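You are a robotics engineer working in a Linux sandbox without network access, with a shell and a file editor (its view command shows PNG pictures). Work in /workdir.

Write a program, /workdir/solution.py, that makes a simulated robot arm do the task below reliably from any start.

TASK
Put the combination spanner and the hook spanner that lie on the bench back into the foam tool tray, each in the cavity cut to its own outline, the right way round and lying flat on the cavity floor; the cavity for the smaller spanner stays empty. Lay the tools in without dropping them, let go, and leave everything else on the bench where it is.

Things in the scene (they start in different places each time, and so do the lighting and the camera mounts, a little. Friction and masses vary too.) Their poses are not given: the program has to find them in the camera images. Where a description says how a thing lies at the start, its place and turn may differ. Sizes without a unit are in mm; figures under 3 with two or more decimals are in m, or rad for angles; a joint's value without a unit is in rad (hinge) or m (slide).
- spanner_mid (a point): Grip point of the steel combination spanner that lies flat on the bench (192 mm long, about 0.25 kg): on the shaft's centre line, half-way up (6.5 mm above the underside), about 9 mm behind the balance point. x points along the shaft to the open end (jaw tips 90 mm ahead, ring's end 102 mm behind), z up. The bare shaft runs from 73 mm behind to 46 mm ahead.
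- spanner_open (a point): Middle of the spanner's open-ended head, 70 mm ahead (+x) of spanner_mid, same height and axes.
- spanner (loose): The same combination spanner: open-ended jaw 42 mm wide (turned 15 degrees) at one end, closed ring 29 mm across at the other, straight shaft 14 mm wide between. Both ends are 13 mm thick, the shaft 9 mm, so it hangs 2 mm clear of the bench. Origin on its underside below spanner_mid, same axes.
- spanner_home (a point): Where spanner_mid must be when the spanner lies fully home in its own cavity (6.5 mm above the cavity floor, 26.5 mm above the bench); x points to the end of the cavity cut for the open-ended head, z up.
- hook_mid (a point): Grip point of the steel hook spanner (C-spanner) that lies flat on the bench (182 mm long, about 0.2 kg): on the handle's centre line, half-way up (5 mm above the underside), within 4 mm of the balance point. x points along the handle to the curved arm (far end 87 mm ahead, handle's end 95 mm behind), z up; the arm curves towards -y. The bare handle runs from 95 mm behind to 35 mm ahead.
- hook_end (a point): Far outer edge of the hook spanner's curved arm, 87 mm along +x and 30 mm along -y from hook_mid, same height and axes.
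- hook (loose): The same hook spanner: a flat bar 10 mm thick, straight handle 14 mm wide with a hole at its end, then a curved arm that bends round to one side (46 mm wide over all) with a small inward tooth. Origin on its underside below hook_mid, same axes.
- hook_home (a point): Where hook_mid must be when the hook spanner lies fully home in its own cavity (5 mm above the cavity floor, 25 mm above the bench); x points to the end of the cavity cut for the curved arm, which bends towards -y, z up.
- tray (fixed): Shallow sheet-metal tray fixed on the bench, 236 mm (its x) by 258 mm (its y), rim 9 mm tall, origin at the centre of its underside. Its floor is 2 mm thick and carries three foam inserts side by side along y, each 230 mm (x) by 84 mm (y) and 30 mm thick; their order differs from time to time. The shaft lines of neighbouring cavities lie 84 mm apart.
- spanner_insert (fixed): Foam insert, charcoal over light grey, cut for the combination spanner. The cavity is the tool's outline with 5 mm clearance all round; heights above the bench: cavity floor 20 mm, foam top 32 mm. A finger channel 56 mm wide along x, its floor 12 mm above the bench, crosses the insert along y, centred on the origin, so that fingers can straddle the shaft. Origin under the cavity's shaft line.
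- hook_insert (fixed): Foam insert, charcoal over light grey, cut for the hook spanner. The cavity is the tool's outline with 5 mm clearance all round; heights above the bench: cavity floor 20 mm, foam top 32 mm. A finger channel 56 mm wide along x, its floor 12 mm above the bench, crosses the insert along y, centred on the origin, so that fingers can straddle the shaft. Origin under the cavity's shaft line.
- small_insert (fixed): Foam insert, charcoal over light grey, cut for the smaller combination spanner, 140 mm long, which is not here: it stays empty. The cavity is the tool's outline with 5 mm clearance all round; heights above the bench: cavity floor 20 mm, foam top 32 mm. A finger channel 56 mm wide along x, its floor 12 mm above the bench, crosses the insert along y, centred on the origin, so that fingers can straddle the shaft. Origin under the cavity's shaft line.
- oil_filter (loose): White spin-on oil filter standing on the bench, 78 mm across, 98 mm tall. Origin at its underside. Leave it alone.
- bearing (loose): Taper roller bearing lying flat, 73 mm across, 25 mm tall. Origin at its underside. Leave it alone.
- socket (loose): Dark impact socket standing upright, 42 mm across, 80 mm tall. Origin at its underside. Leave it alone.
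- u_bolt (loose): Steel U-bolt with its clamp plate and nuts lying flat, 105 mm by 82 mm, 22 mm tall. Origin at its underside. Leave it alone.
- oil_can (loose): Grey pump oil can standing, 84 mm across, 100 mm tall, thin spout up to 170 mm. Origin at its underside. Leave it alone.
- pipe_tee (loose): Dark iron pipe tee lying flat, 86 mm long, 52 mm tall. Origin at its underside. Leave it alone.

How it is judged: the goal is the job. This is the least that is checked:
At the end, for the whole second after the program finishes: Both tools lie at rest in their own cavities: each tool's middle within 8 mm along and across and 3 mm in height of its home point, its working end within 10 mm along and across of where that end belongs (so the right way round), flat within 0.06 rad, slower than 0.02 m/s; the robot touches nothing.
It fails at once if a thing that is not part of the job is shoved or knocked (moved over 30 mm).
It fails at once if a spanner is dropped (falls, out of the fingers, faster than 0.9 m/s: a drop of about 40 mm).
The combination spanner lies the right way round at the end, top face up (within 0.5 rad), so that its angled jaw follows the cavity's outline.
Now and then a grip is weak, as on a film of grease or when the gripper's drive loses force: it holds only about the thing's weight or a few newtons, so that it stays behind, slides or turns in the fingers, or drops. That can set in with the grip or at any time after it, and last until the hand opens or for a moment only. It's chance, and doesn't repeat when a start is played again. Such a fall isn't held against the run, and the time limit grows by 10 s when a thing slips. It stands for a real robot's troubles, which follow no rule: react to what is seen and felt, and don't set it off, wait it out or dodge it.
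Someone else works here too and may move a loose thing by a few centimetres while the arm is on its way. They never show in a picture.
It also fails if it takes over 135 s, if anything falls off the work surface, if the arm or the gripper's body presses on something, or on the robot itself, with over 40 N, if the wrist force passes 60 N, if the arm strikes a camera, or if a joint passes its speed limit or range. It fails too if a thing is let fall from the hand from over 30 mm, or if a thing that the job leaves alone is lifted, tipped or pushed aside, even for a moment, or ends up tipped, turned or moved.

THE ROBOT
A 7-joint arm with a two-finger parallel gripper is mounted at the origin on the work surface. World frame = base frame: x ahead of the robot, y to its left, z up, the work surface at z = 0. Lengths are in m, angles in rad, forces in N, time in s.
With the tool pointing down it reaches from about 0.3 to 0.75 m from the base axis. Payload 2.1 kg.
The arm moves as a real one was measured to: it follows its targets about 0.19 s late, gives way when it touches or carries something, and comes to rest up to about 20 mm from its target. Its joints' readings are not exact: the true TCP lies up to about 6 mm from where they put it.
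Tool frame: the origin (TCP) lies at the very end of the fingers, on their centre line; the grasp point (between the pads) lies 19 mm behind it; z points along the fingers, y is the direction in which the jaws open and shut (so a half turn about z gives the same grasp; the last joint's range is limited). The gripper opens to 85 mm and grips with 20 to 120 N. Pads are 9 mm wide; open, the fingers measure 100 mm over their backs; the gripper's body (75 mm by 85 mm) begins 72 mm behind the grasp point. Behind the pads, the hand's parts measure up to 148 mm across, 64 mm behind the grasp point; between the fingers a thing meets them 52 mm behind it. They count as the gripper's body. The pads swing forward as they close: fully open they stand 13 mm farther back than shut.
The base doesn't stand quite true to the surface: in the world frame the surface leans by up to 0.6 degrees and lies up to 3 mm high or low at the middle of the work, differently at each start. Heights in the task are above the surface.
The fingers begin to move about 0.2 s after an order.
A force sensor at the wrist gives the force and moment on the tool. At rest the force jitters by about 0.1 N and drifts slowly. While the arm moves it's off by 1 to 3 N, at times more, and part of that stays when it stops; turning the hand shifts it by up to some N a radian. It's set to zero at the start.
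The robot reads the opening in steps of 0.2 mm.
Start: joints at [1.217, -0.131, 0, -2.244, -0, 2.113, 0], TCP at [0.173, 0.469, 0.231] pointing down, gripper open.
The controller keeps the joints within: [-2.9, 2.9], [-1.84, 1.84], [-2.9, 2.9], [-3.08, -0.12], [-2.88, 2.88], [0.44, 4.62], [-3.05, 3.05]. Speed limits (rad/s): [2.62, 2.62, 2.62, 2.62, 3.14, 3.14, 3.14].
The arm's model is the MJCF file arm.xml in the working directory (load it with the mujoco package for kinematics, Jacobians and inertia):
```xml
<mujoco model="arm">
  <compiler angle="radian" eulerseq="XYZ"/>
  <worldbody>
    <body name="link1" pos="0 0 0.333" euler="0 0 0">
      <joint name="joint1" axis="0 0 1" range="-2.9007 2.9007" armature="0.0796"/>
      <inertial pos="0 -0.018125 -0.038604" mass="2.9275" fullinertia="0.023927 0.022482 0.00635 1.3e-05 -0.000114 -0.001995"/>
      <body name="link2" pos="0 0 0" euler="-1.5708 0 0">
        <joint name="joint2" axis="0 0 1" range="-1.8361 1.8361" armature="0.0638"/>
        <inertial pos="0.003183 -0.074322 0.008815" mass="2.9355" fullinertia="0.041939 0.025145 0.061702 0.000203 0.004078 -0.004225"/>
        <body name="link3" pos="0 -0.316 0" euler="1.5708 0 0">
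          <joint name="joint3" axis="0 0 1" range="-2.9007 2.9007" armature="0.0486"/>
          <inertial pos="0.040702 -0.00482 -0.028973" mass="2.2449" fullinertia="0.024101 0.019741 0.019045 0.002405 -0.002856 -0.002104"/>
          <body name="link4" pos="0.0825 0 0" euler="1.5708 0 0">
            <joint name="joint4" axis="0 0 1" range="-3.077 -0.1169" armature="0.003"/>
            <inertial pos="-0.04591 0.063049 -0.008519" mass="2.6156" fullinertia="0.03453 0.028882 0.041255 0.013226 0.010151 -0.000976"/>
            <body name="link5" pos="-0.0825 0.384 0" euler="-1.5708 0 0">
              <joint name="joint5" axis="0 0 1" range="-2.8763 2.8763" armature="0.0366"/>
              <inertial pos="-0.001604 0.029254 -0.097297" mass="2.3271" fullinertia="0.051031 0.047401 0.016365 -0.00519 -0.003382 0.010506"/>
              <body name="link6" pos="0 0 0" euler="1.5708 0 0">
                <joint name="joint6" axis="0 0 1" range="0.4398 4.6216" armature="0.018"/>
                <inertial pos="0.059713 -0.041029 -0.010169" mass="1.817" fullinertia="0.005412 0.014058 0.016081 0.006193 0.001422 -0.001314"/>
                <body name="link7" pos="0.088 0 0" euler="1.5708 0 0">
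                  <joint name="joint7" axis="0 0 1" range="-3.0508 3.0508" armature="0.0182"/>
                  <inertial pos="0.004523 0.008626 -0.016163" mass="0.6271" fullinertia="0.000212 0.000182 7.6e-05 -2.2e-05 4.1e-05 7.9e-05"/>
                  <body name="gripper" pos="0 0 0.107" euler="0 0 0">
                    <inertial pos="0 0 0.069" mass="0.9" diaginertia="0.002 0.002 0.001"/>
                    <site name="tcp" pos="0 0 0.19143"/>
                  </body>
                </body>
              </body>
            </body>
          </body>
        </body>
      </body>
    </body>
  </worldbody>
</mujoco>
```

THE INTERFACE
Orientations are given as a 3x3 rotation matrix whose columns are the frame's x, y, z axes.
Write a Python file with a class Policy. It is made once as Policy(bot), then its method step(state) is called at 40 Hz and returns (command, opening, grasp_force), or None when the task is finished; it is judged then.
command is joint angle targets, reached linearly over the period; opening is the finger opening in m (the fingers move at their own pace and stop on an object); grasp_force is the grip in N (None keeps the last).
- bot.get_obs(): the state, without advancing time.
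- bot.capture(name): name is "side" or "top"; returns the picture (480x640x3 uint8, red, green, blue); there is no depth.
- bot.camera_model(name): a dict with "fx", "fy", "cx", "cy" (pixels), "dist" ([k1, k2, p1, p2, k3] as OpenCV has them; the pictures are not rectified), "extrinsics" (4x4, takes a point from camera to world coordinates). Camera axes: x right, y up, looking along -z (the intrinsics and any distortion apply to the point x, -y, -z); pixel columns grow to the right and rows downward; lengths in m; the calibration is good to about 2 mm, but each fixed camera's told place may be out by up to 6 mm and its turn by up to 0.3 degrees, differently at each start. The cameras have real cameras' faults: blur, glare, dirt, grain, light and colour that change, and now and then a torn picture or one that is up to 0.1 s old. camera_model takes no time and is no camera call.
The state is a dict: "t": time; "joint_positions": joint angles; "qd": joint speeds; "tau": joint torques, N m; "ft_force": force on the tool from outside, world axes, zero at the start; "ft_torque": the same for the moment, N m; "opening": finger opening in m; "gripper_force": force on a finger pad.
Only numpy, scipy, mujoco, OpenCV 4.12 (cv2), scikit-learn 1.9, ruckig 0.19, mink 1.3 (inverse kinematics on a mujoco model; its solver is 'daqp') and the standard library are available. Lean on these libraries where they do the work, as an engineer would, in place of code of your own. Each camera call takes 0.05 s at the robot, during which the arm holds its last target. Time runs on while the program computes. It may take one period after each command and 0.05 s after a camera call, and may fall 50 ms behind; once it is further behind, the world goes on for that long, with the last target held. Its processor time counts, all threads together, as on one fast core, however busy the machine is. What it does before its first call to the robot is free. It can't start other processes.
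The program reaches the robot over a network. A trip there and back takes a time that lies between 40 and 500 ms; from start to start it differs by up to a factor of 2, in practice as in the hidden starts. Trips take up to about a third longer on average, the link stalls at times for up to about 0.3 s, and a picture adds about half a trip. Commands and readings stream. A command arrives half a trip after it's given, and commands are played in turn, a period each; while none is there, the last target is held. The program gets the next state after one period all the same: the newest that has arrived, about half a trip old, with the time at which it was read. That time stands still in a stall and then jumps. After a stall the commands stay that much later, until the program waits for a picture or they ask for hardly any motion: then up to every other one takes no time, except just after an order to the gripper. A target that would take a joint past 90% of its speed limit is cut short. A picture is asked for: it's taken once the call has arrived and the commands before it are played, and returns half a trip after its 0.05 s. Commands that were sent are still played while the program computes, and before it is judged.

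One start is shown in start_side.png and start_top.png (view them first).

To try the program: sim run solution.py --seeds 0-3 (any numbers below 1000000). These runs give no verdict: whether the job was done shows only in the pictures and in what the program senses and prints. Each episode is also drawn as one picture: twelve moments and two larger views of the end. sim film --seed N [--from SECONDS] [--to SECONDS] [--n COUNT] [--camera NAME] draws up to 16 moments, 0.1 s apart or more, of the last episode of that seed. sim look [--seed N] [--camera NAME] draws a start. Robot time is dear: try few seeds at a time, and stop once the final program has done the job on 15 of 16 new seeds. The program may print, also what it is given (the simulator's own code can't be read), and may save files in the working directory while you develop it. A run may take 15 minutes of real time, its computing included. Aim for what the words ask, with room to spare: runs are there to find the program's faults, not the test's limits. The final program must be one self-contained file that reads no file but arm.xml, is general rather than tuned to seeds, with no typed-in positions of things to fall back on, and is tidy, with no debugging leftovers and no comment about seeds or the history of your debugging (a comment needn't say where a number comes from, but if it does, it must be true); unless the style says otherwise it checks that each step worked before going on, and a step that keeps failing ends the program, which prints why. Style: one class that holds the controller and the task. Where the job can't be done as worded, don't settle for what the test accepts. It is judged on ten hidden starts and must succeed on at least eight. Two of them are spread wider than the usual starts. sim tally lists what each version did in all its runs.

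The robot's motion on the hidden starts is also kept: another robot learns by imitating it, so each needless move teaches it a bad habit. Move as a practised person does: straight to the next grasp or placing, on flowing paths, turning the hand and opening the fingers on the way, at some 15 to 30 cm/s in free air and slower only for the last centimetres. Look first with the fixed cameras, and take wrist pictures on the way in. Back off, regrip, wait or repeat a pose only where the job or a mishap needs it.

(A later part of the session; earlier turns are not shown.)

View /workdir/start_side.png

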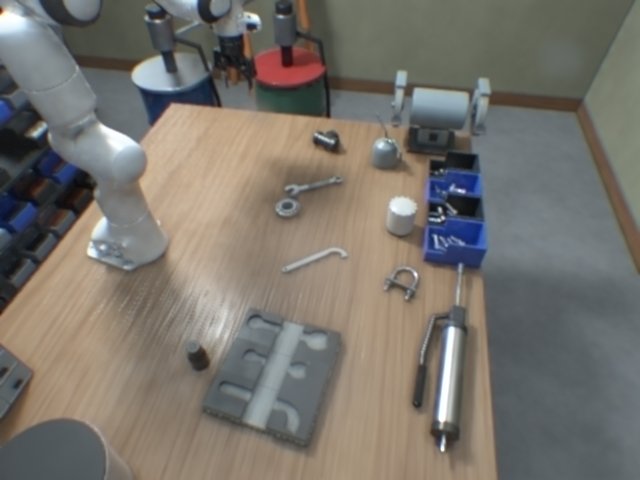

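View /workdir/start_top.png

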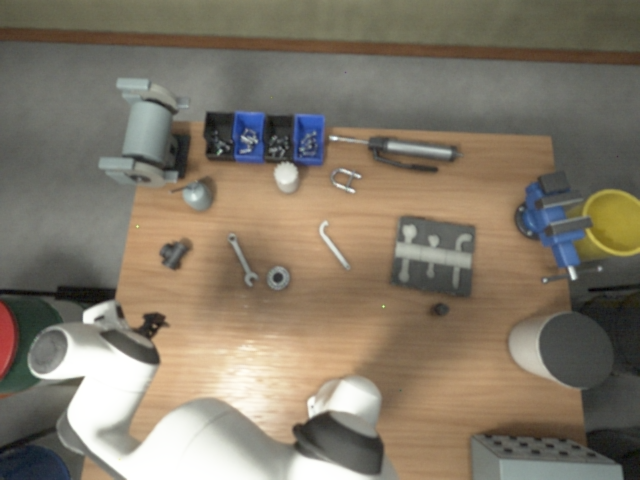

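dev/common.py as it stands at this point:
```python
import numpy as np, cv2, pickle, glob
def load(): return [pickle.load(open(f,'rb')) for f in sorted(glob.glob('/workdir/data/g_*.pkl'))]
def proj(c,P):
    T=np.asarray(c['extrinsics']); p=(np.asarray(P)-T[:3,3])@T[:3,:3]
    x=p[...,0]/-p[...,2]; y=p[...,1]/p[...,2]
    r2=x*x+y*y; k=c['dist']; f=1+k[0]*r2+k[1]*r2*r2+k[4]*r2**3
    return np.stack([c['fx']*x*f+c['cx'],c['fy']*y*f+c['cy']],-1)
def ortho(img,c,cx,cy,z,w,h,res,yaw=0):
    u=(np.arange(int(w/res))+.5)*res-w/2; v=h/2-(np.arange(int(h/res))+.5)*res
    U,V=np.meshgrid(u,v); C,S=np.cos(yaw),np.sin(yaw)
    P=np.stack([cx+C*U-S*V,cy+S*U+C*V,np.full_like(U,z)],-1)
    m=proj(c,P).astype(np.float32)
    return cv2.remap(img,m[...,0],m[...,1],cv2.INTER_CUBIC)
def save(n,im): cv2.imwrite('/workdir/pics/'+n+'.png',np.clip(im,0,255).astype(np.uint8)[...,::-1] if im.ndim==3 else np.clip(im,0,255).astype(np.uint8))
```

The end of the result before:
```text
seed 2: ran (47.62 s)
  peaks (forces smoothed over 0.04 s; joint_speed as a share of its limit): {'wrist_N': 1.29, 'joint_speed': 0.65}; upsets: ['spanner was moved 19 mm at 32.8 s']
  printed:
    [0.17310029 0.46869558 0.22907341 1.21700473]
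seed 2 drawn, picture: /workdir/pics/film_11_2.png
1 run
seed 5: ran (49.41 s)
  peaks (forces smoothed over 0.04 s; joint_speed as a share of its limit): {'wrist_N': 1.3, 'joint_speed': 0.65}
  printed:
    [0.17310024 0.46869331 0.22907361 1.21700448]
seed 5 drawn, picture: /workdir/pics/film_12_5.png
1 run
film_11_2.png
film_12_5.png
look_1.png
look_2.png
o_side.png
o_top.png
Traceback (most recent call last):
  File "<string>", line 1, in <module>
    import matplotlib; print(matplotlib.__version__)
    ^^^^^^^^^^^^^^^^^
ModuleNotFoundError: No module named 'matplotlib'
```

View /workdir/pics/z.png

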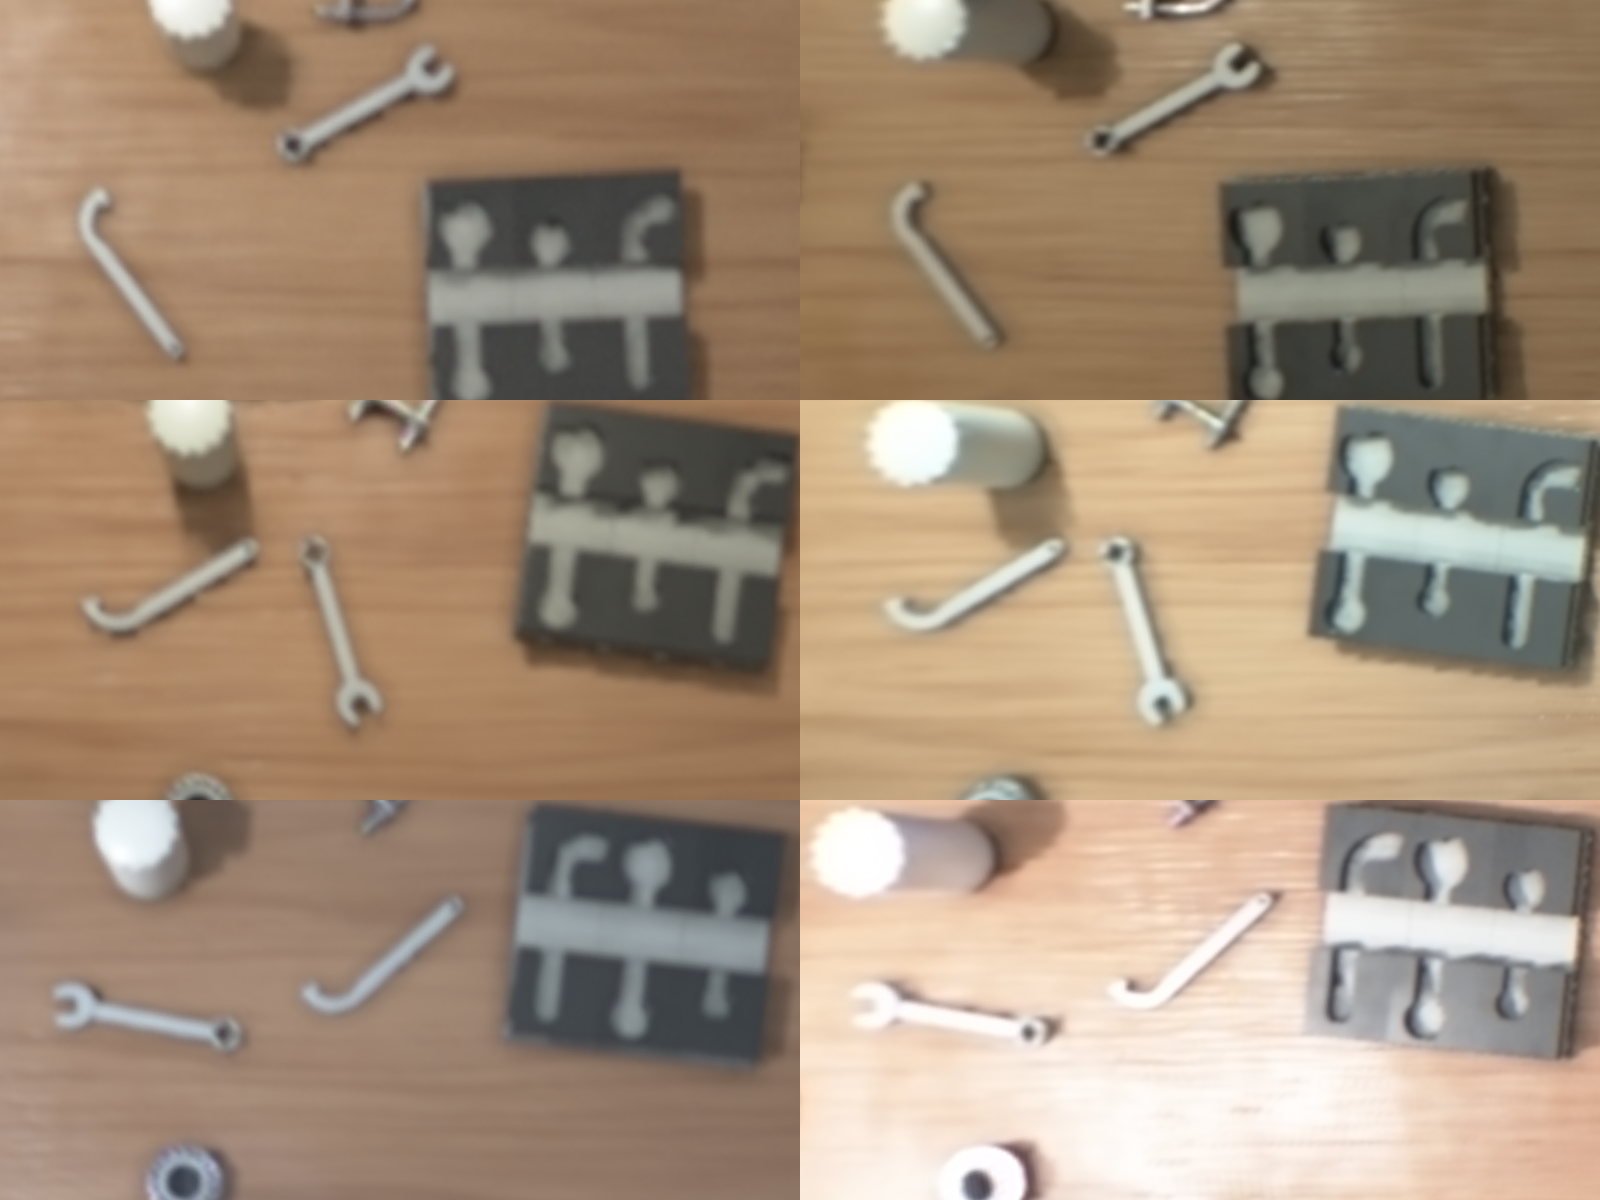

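```bash
cd /workdir/dev; cat >> common.py <<'E'
import mujoco
from scipy.spatial.transform import Rotation as Rot
M=mujoco.MjModel.from_xml_path('/workdir/arm.xml'); DD=mujoco.MjData(M)
def fk(q):
    DD.qpos[:]=q; mujoco.mj_kinematics(M,DD); return DD.site_xpos[0].copy(), DD.site_xmat[0].reshape(3,3).copy()
def plot(name,panels,W=1600,H=170):
    cols=[(220,0,0),(0,150,0),(0,0,220),(200,140,0),(160,0,160),(0,160,160),(0,0,0)]
    out=[]
    t0=min(np.min(p[1]) for p in panels);t1=max(np.max(p[1]) for p in panels)
    for title,t,Y in panels:
        Y=np.asarray(Y,float).reshape(len(t),-1); im=np.full((H,W,3),255,np.uint8); lo,hi=np.nanmin(Y),np.nanmax(Y)+1e-9
        fx=lambda t:50+(np.asarray(t)-t0)/(t1-t0)*(W-60); fy=lambda y:H-15-(y-lo)/(hi-lo)*(H-30)
        for k in np.arange(np.ceil(t0),t1,1 if t1-t0<40 else 2):
            cv2.line(im,(int(fx(k)),0),(int(fx(k)),H),(230,)*3); cv2.putText(im,'%g'%k,(int(fx(k)),H-2),0,.35,(0,0,0))
        st=10**np.floor(np.log10((hi-lo)/2)); st*= 2 if (hi-lo)/st>8 else 1
        for y in np.arange(np.ceil(lo/st)*st,hi,st):
            cv2.line(im,(50,int(fy(y))),(W,int(fy(y))),(215,)*3); cv2.putText(im,'%.3g'%y,(2,int(fy(y))+3),0,.35,(0,0,0))
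        for j in range(Y.shape[1]): cv2.polylines(im,[np.c_[fx(t),fy(Y[:,j])].astype(np.int32)],False,cols[j%7],1,cv2.LINE_AA)
        cv2.putText(im,title,(60,12),0,.45,(0,0,0)); out.append(im)
    save(name,np.vstack(out))
E
cat > an.py <<'E'
from common import *
for k,f in enumerate(sorted(glob.glob('../data/id_*.pkl'))):
    log,pics,cam=pickle.load(open(f,'rb'))
    t=np.array([l[0]['t'] for l in log]); q=np.array([l[0]['joint_positions'] for l in log]); qc=np.array([l[1] for l in log]); x=np.array([l[2] for l in log])
    P=np.array([fk(a)[0] for a in q]); F=np.array([l[0]['ft_force'] for l in log]);T=np.array([l[0]['ft_torque'] for l in log])
    tilt=np.array([Rot.from_matrix(fk(a)[1]@fk(b)[1].T).as_rotvec() for a,b in zip(q,qc)])
    plot('id%d'%k,[('cmd',t,x[:,:3]),('perr mm',t,np.clip(1e3*(P-x[:,:3]),-25,25)),('rot err',t,np.clip(tilt,-.08,.08)),('q err 1-4',t,np.clip(q-qc,-.04,.04)[:,:4]),('q err 5-7',t,np.clip(q-qc,-.08,.08)[:,4:]),('F',t,F),('T',t,T),('open',t,[[l[0]['opening'],l[3]] for l in log])])
    if k==0: save('idp',np.vstack([np.hstack([p[1]['top'],p[1]['side']]) for p in pics]))
E
python an.py
```

View /workdir/pics/id0.png

View /workdir/pics/id1.png

View /workdir/pics/idp.png

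View /workdir/pics/film_11_2.png

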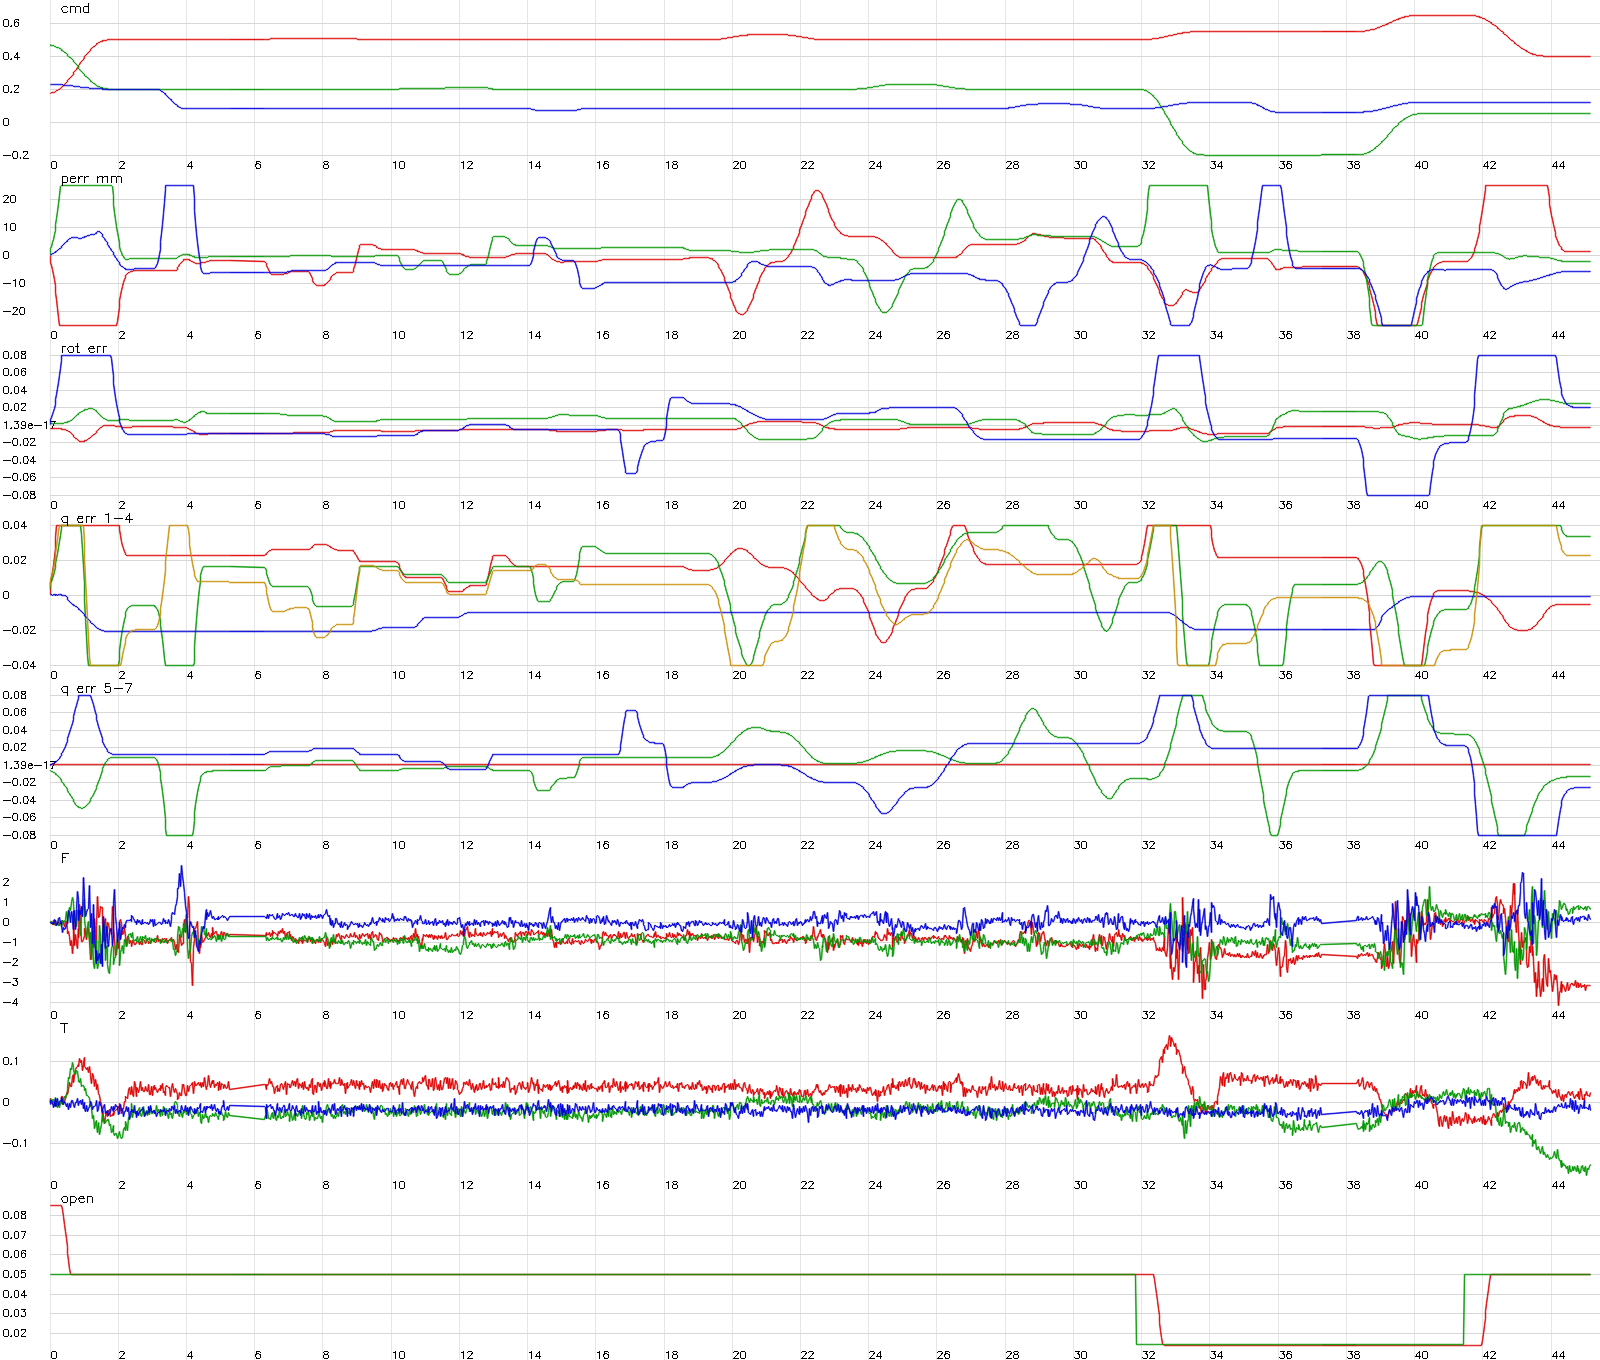

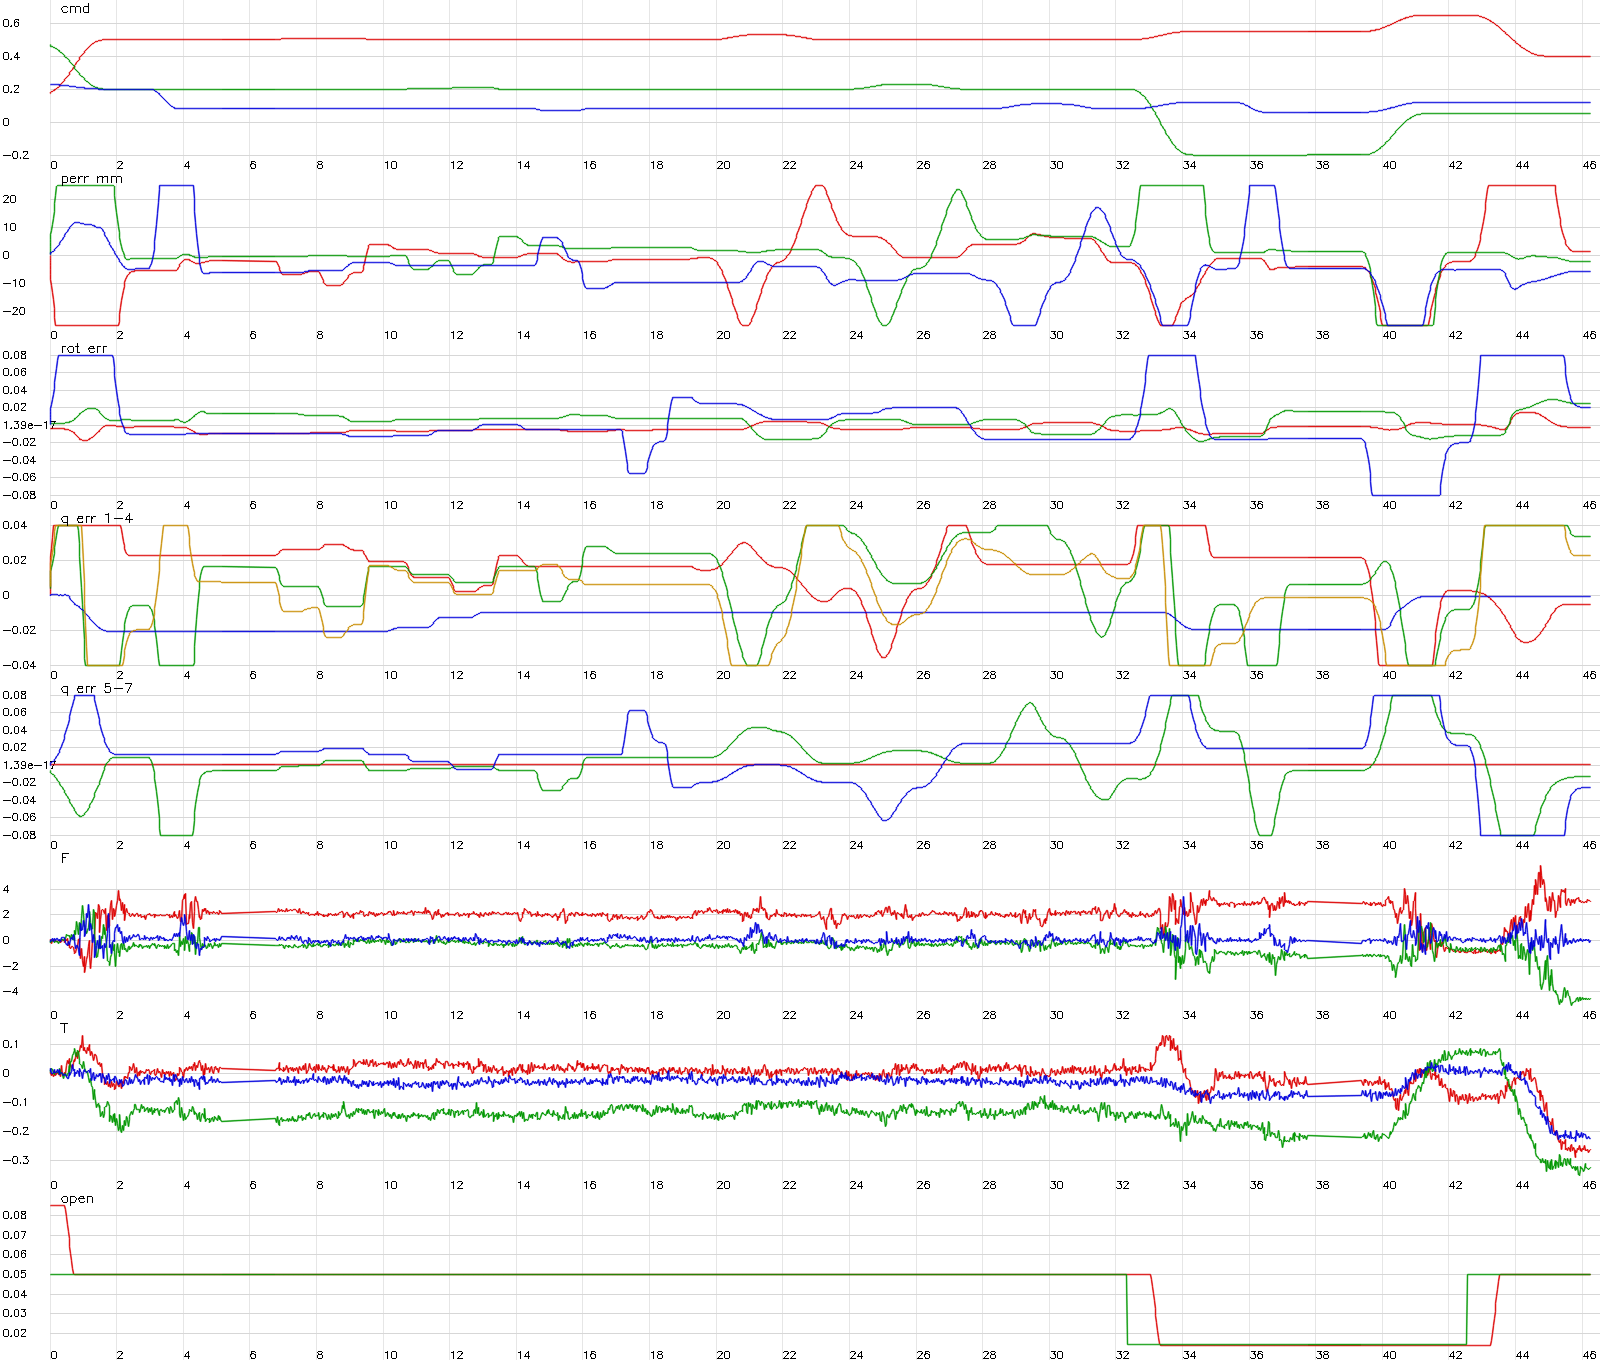

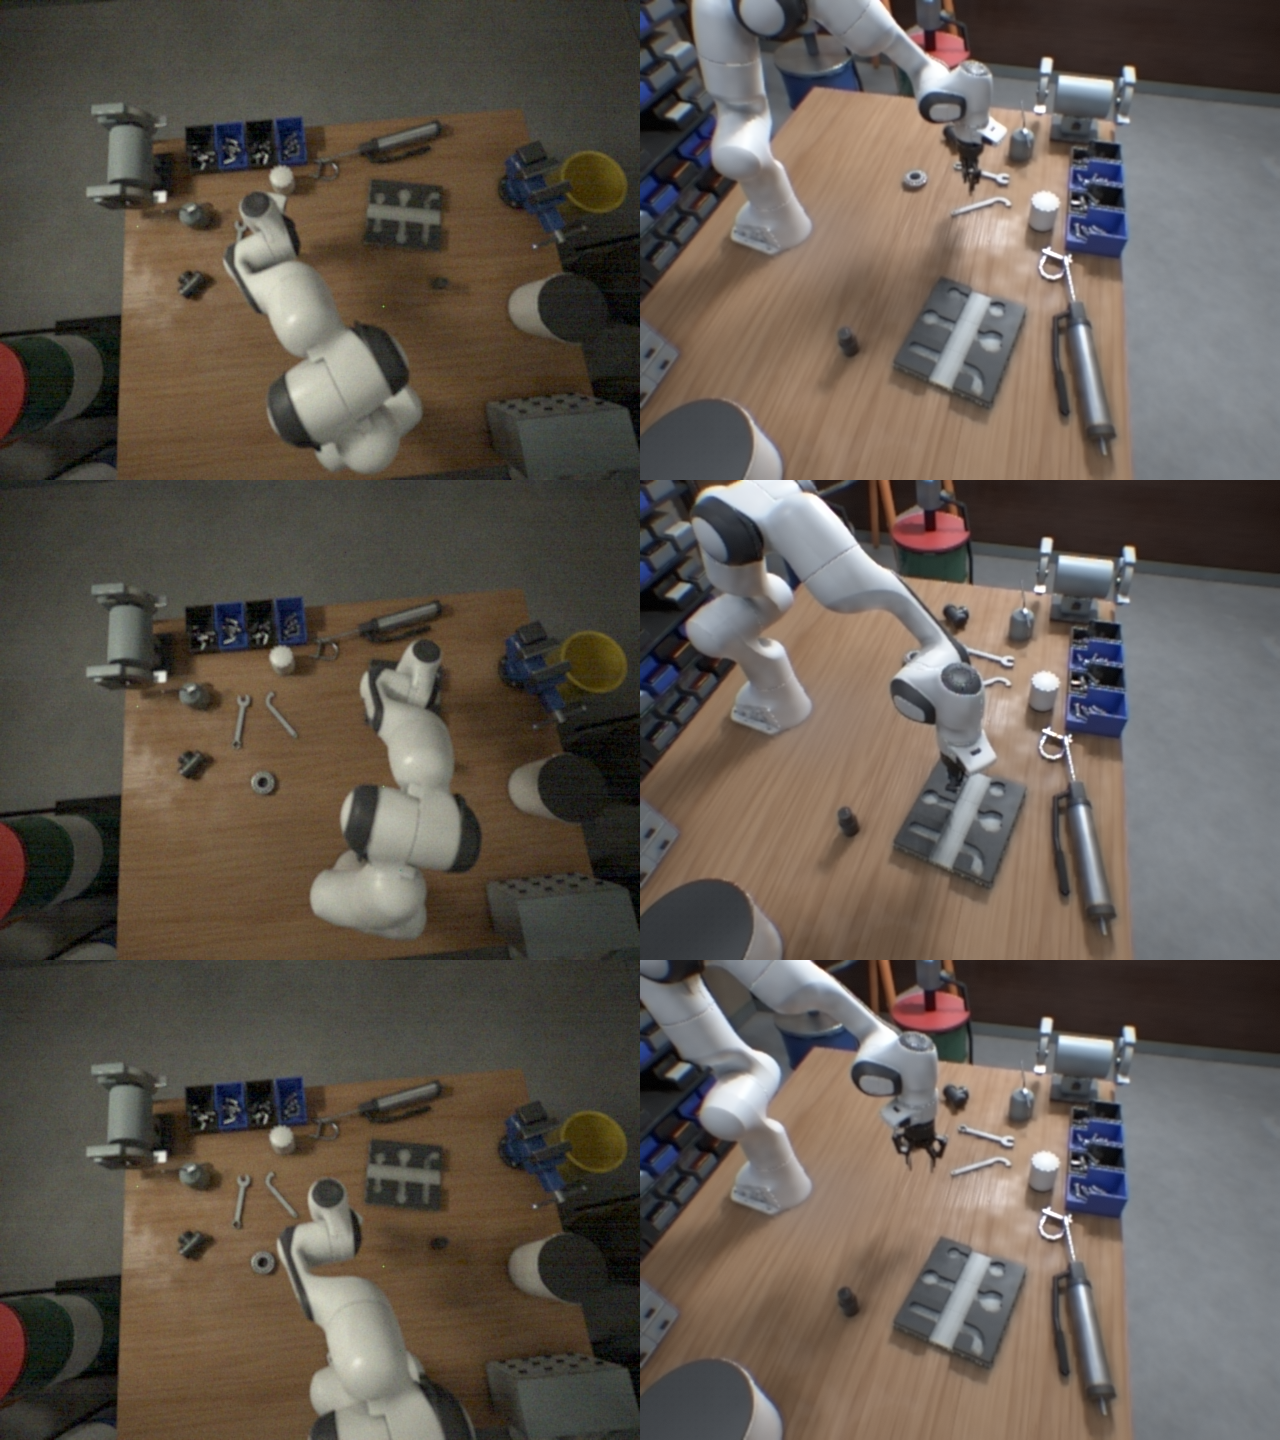

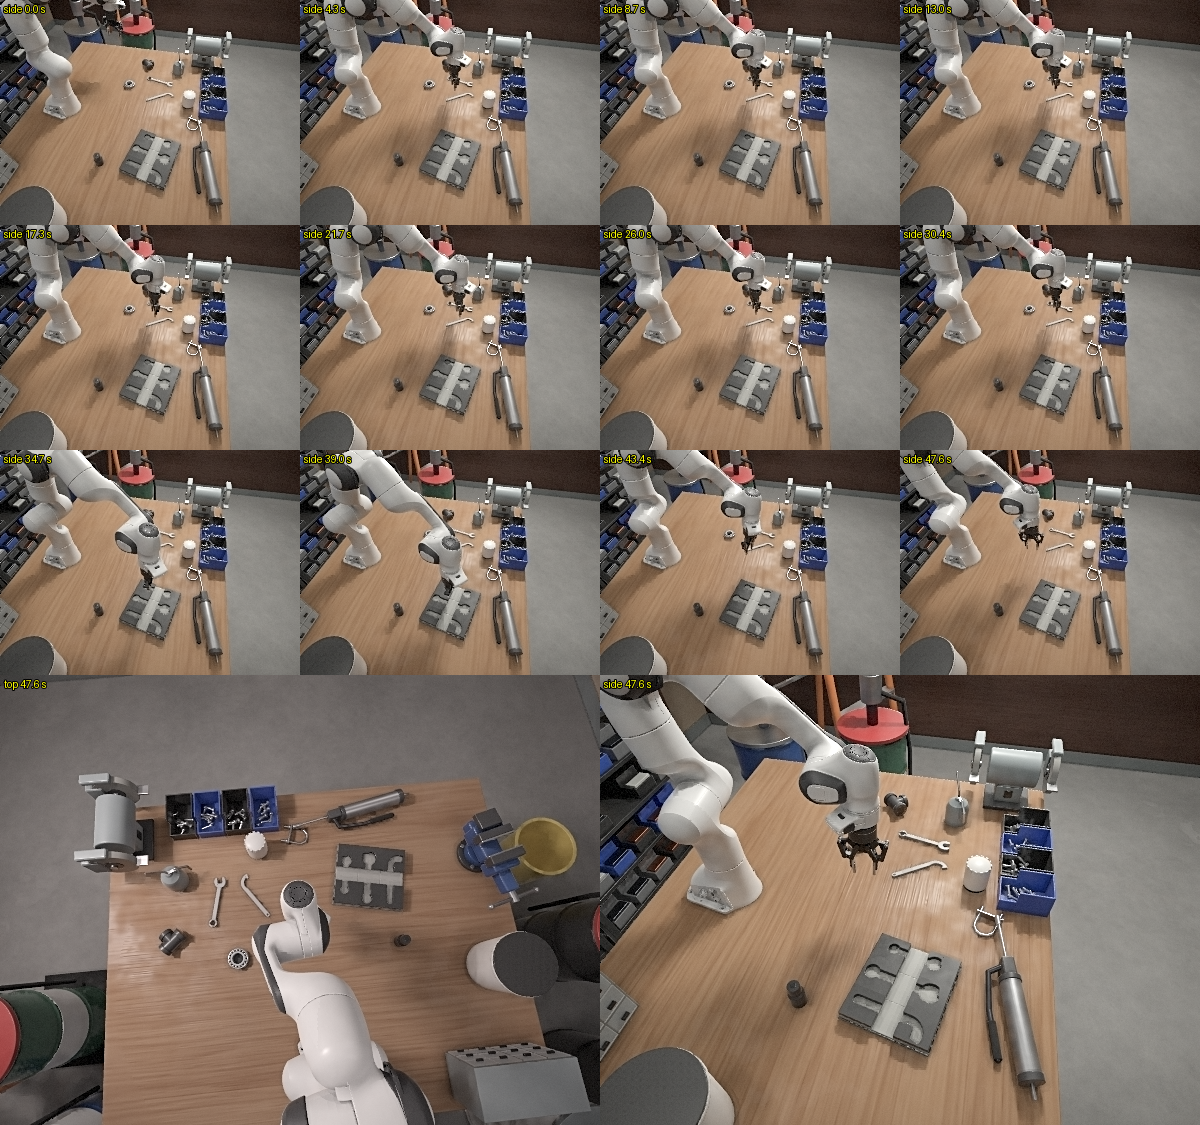

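```bash
cd /workdir/dev; cat > an2.py <<'E'
from common import *
np.set_printoptions(precision=3,suppress=True,linewidth=160)
def dyn(q):
    DD.qpos[:]=q; DD.qvel[:]=0; mujoco.mj_forward(M,DD); J=np.zeros((6,7)); mujoco.mj_jacSite(M,DD,J[:3],J[3:],0); return J,DD.qfrc_bias.copy()
for k,f in enumerate(sorted(glob.glob('../data/id_*.pkl'))):
    log,pics,cam=pickle.load(open(f,'rb'))
    t=np.array([l[0]['t'] for l in log]); q=np.array([l[0]['joint_positions'] for l in log]); qc=np.array([l[1] for l in log])
    tau=np.array([l[0]['tau'] for l in log]); qd=np.array([l[0]['qd'] for l in log])
    JG=[dyn(a) for a in q]; r=tau-np.array([g for _,g in JG])
    idx=[i for i in range(30,len(t)) if np.abs(qc[i-28:i+1]-qc[i]).max()<1e-6 and np.abs(q[i]-q[i-4]).max()<3e-4]
    plot('tau%d'%k,[('r%d'%j,t,np.c_[r[:,j],5*np.clip(qd[:,j],-.2,.2)]) for j in range(7)])
    for off in (0,.1,.19143-.107,.19143-.107+.0):
      A=[];b=[]
      for i in idx:
        J=JG[i][0].copy(); p,R=fk(q[i]); v=-R[:,2]*off; J[:3]+=np.cross(J[3:].T,v).T
        e=qc[i]-q[i]
        A.append(np.c_[np.diag(e),J[:3].T@J[:3]@e,J[3:].T@J[3:]@e,J[2],np.eye(7)]); b.append(r[i])
      A=np.vstack(A);b=np.concatenate(b); s=np.linalg.lstsq(A,b,rcond=None)[0]; print(off,s,(A@s-b).reshape(-1,7).std(0))
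    print(np.diff(t)[:60]); print(q[idx[-4:]]*1000)
E
python an2.py
```

View /workdir/pics/tau0.png

```text
0 [   47.572    47.534    45.553    31.865 -7970.197    25.551    16.246   287.723     7.508     1.786    -0.197     0.952    -0.197    -0.81     -0.096
    -0.214    -0.013] [0.114 0.089 0.105 0.159 0.073 0.112 0.025]
0.1 [   43.843    39.574    47.494    27.738 -3607.338    27.058    13.132   353.597    11.255     0.471    -0.203     0.303    -0.176    -0.321    -0.039
    -0.07     -0.015] [0.062 0.047 0.048 0.082 0.04  0.07  0.015]
0.08442999999999999 [   44.437    41.038    47.116    28.234 -4344.959    27.031    13.629   344.335    10.657     0.642    -0.203     0.39     -0.178    -0.388    -0.048
    -0.089    -0.015] [0.07  0.051 0.056 0.095 0.046 0.079 0.017]
0.08442999999999999 [   44.437    41.038    47.116    28.234 -4344.959    27.031    13.629   344.335    10.657     0.642    -0.203     0.39     -0.178    -0.388    -0.048
    -0.089    -0.015] [0.07  0.051 0.056 0.095 0.046 0.079 0.017]
[0.    0.    0.    0.    0.    0.    0.025 0.025 0.025 0.025 0.025 0.025 0.025 0.025 0.025 0.025 0.025 0.025 0.025 0.025 0.025 0.025 0.025 0.025 0.025 0.025
 0.025 0.025 0.025 0.025 0.025 0.025 0.025 0.025 0.025 0.025 0.025 0.025 0.025 0.025 0.025 0.025 0.025 0.025 0.025 0.025 0.025 0.025 0.025 0.025 0.025 0.025
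 0.025 0.025 0.025 0.025 0.025 0.025 0.025 0.025]
[[  119.116  -206.181    -0.814 -2660.93      0.001  2430.236  1598.658]
 [  119.116  -206.18     -0.812 -2660.929    -0.002  2430.236  1598.661]
 [  119.115  -206.18     -0.812 -2660.928     0.001  2430.238  1598.668]
 [  119.117  -206.179    -0.813 -2660.928     0.003  2430.235  1598.668]]
0 [   47.412    45.837    45.058    33.269 -4671.932    26.095    17.544   267.013     5.796     1.274    -0.233     0.615    -0.219    -0.531    -0.081
    -0.143    -0.021] [0.115 0.085 0.107 0.13  0.065 0.094 0.024]
0.1 [   43.644    39.348    47.519    28.49  -1364.854    27.223    13.904   343.74     10.321     0.252    -0.26      0.176    -0.224    -0.192    -0.024
    -0.041    -0.02 ] [0.062 0.052 0.048 0.074 0.036 0.064 0.015]
0.08442999999999999 [   44.255    40.685    47.078    29.108 -1855.375    27.251    14.517   332.327     9.56      0.393    -0.256     0.238    -0.223    -0.241    -0.032
    -0.055    -0.02 ] [0.07  0.055 0.057 0.084 0.041 0.071 0.016]
0.08442999999999999 [   44.255    40.685    47.078    29.108 -1855.375    27.251    14.517   332.327     9.56      0.393    -0.256     0.238    -0.223    -0.241    -0.032
    -0.055    -0.02 ] [0.07  0.055 0.057 0.084 0.041 0.071 0.016]
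[0.    0.    0.    0.    0.    0.    0.    0.    0.    0.    0.025 0.025 0.025 0.025 0.025 0.025 0.025 0.025 0.025 0.025 0.025 0.025 0.025 0.025 0.025 0.025
 0.025 0.025 0.025 0.025 0.025 0.025 0.025 0.025 0.025 0.025 0.025 0.025 0.025 0.025 0.025 0.025 0.025 0.025 0.025 0.025 0.025 0.025 0.025 0.025 0.025 0.025
 0.025 0.025 0.025 0.025 0.025 0.025 0.025 0.025]
[[  119.115  -206.185    -0.812 -2660.928     0.002  2430.23   1598.568]
 [  119.114  -206.184    -0.812 -2660.928     0.     2430.232  1598.591]
 [  119.116  -206.183    -0.811 -2660.927    -0.001  2430.232  1598.609]
 [  119.115  -206.184    -0.813 -2660.928    -0.     2430.232  1598.62 ]]
```

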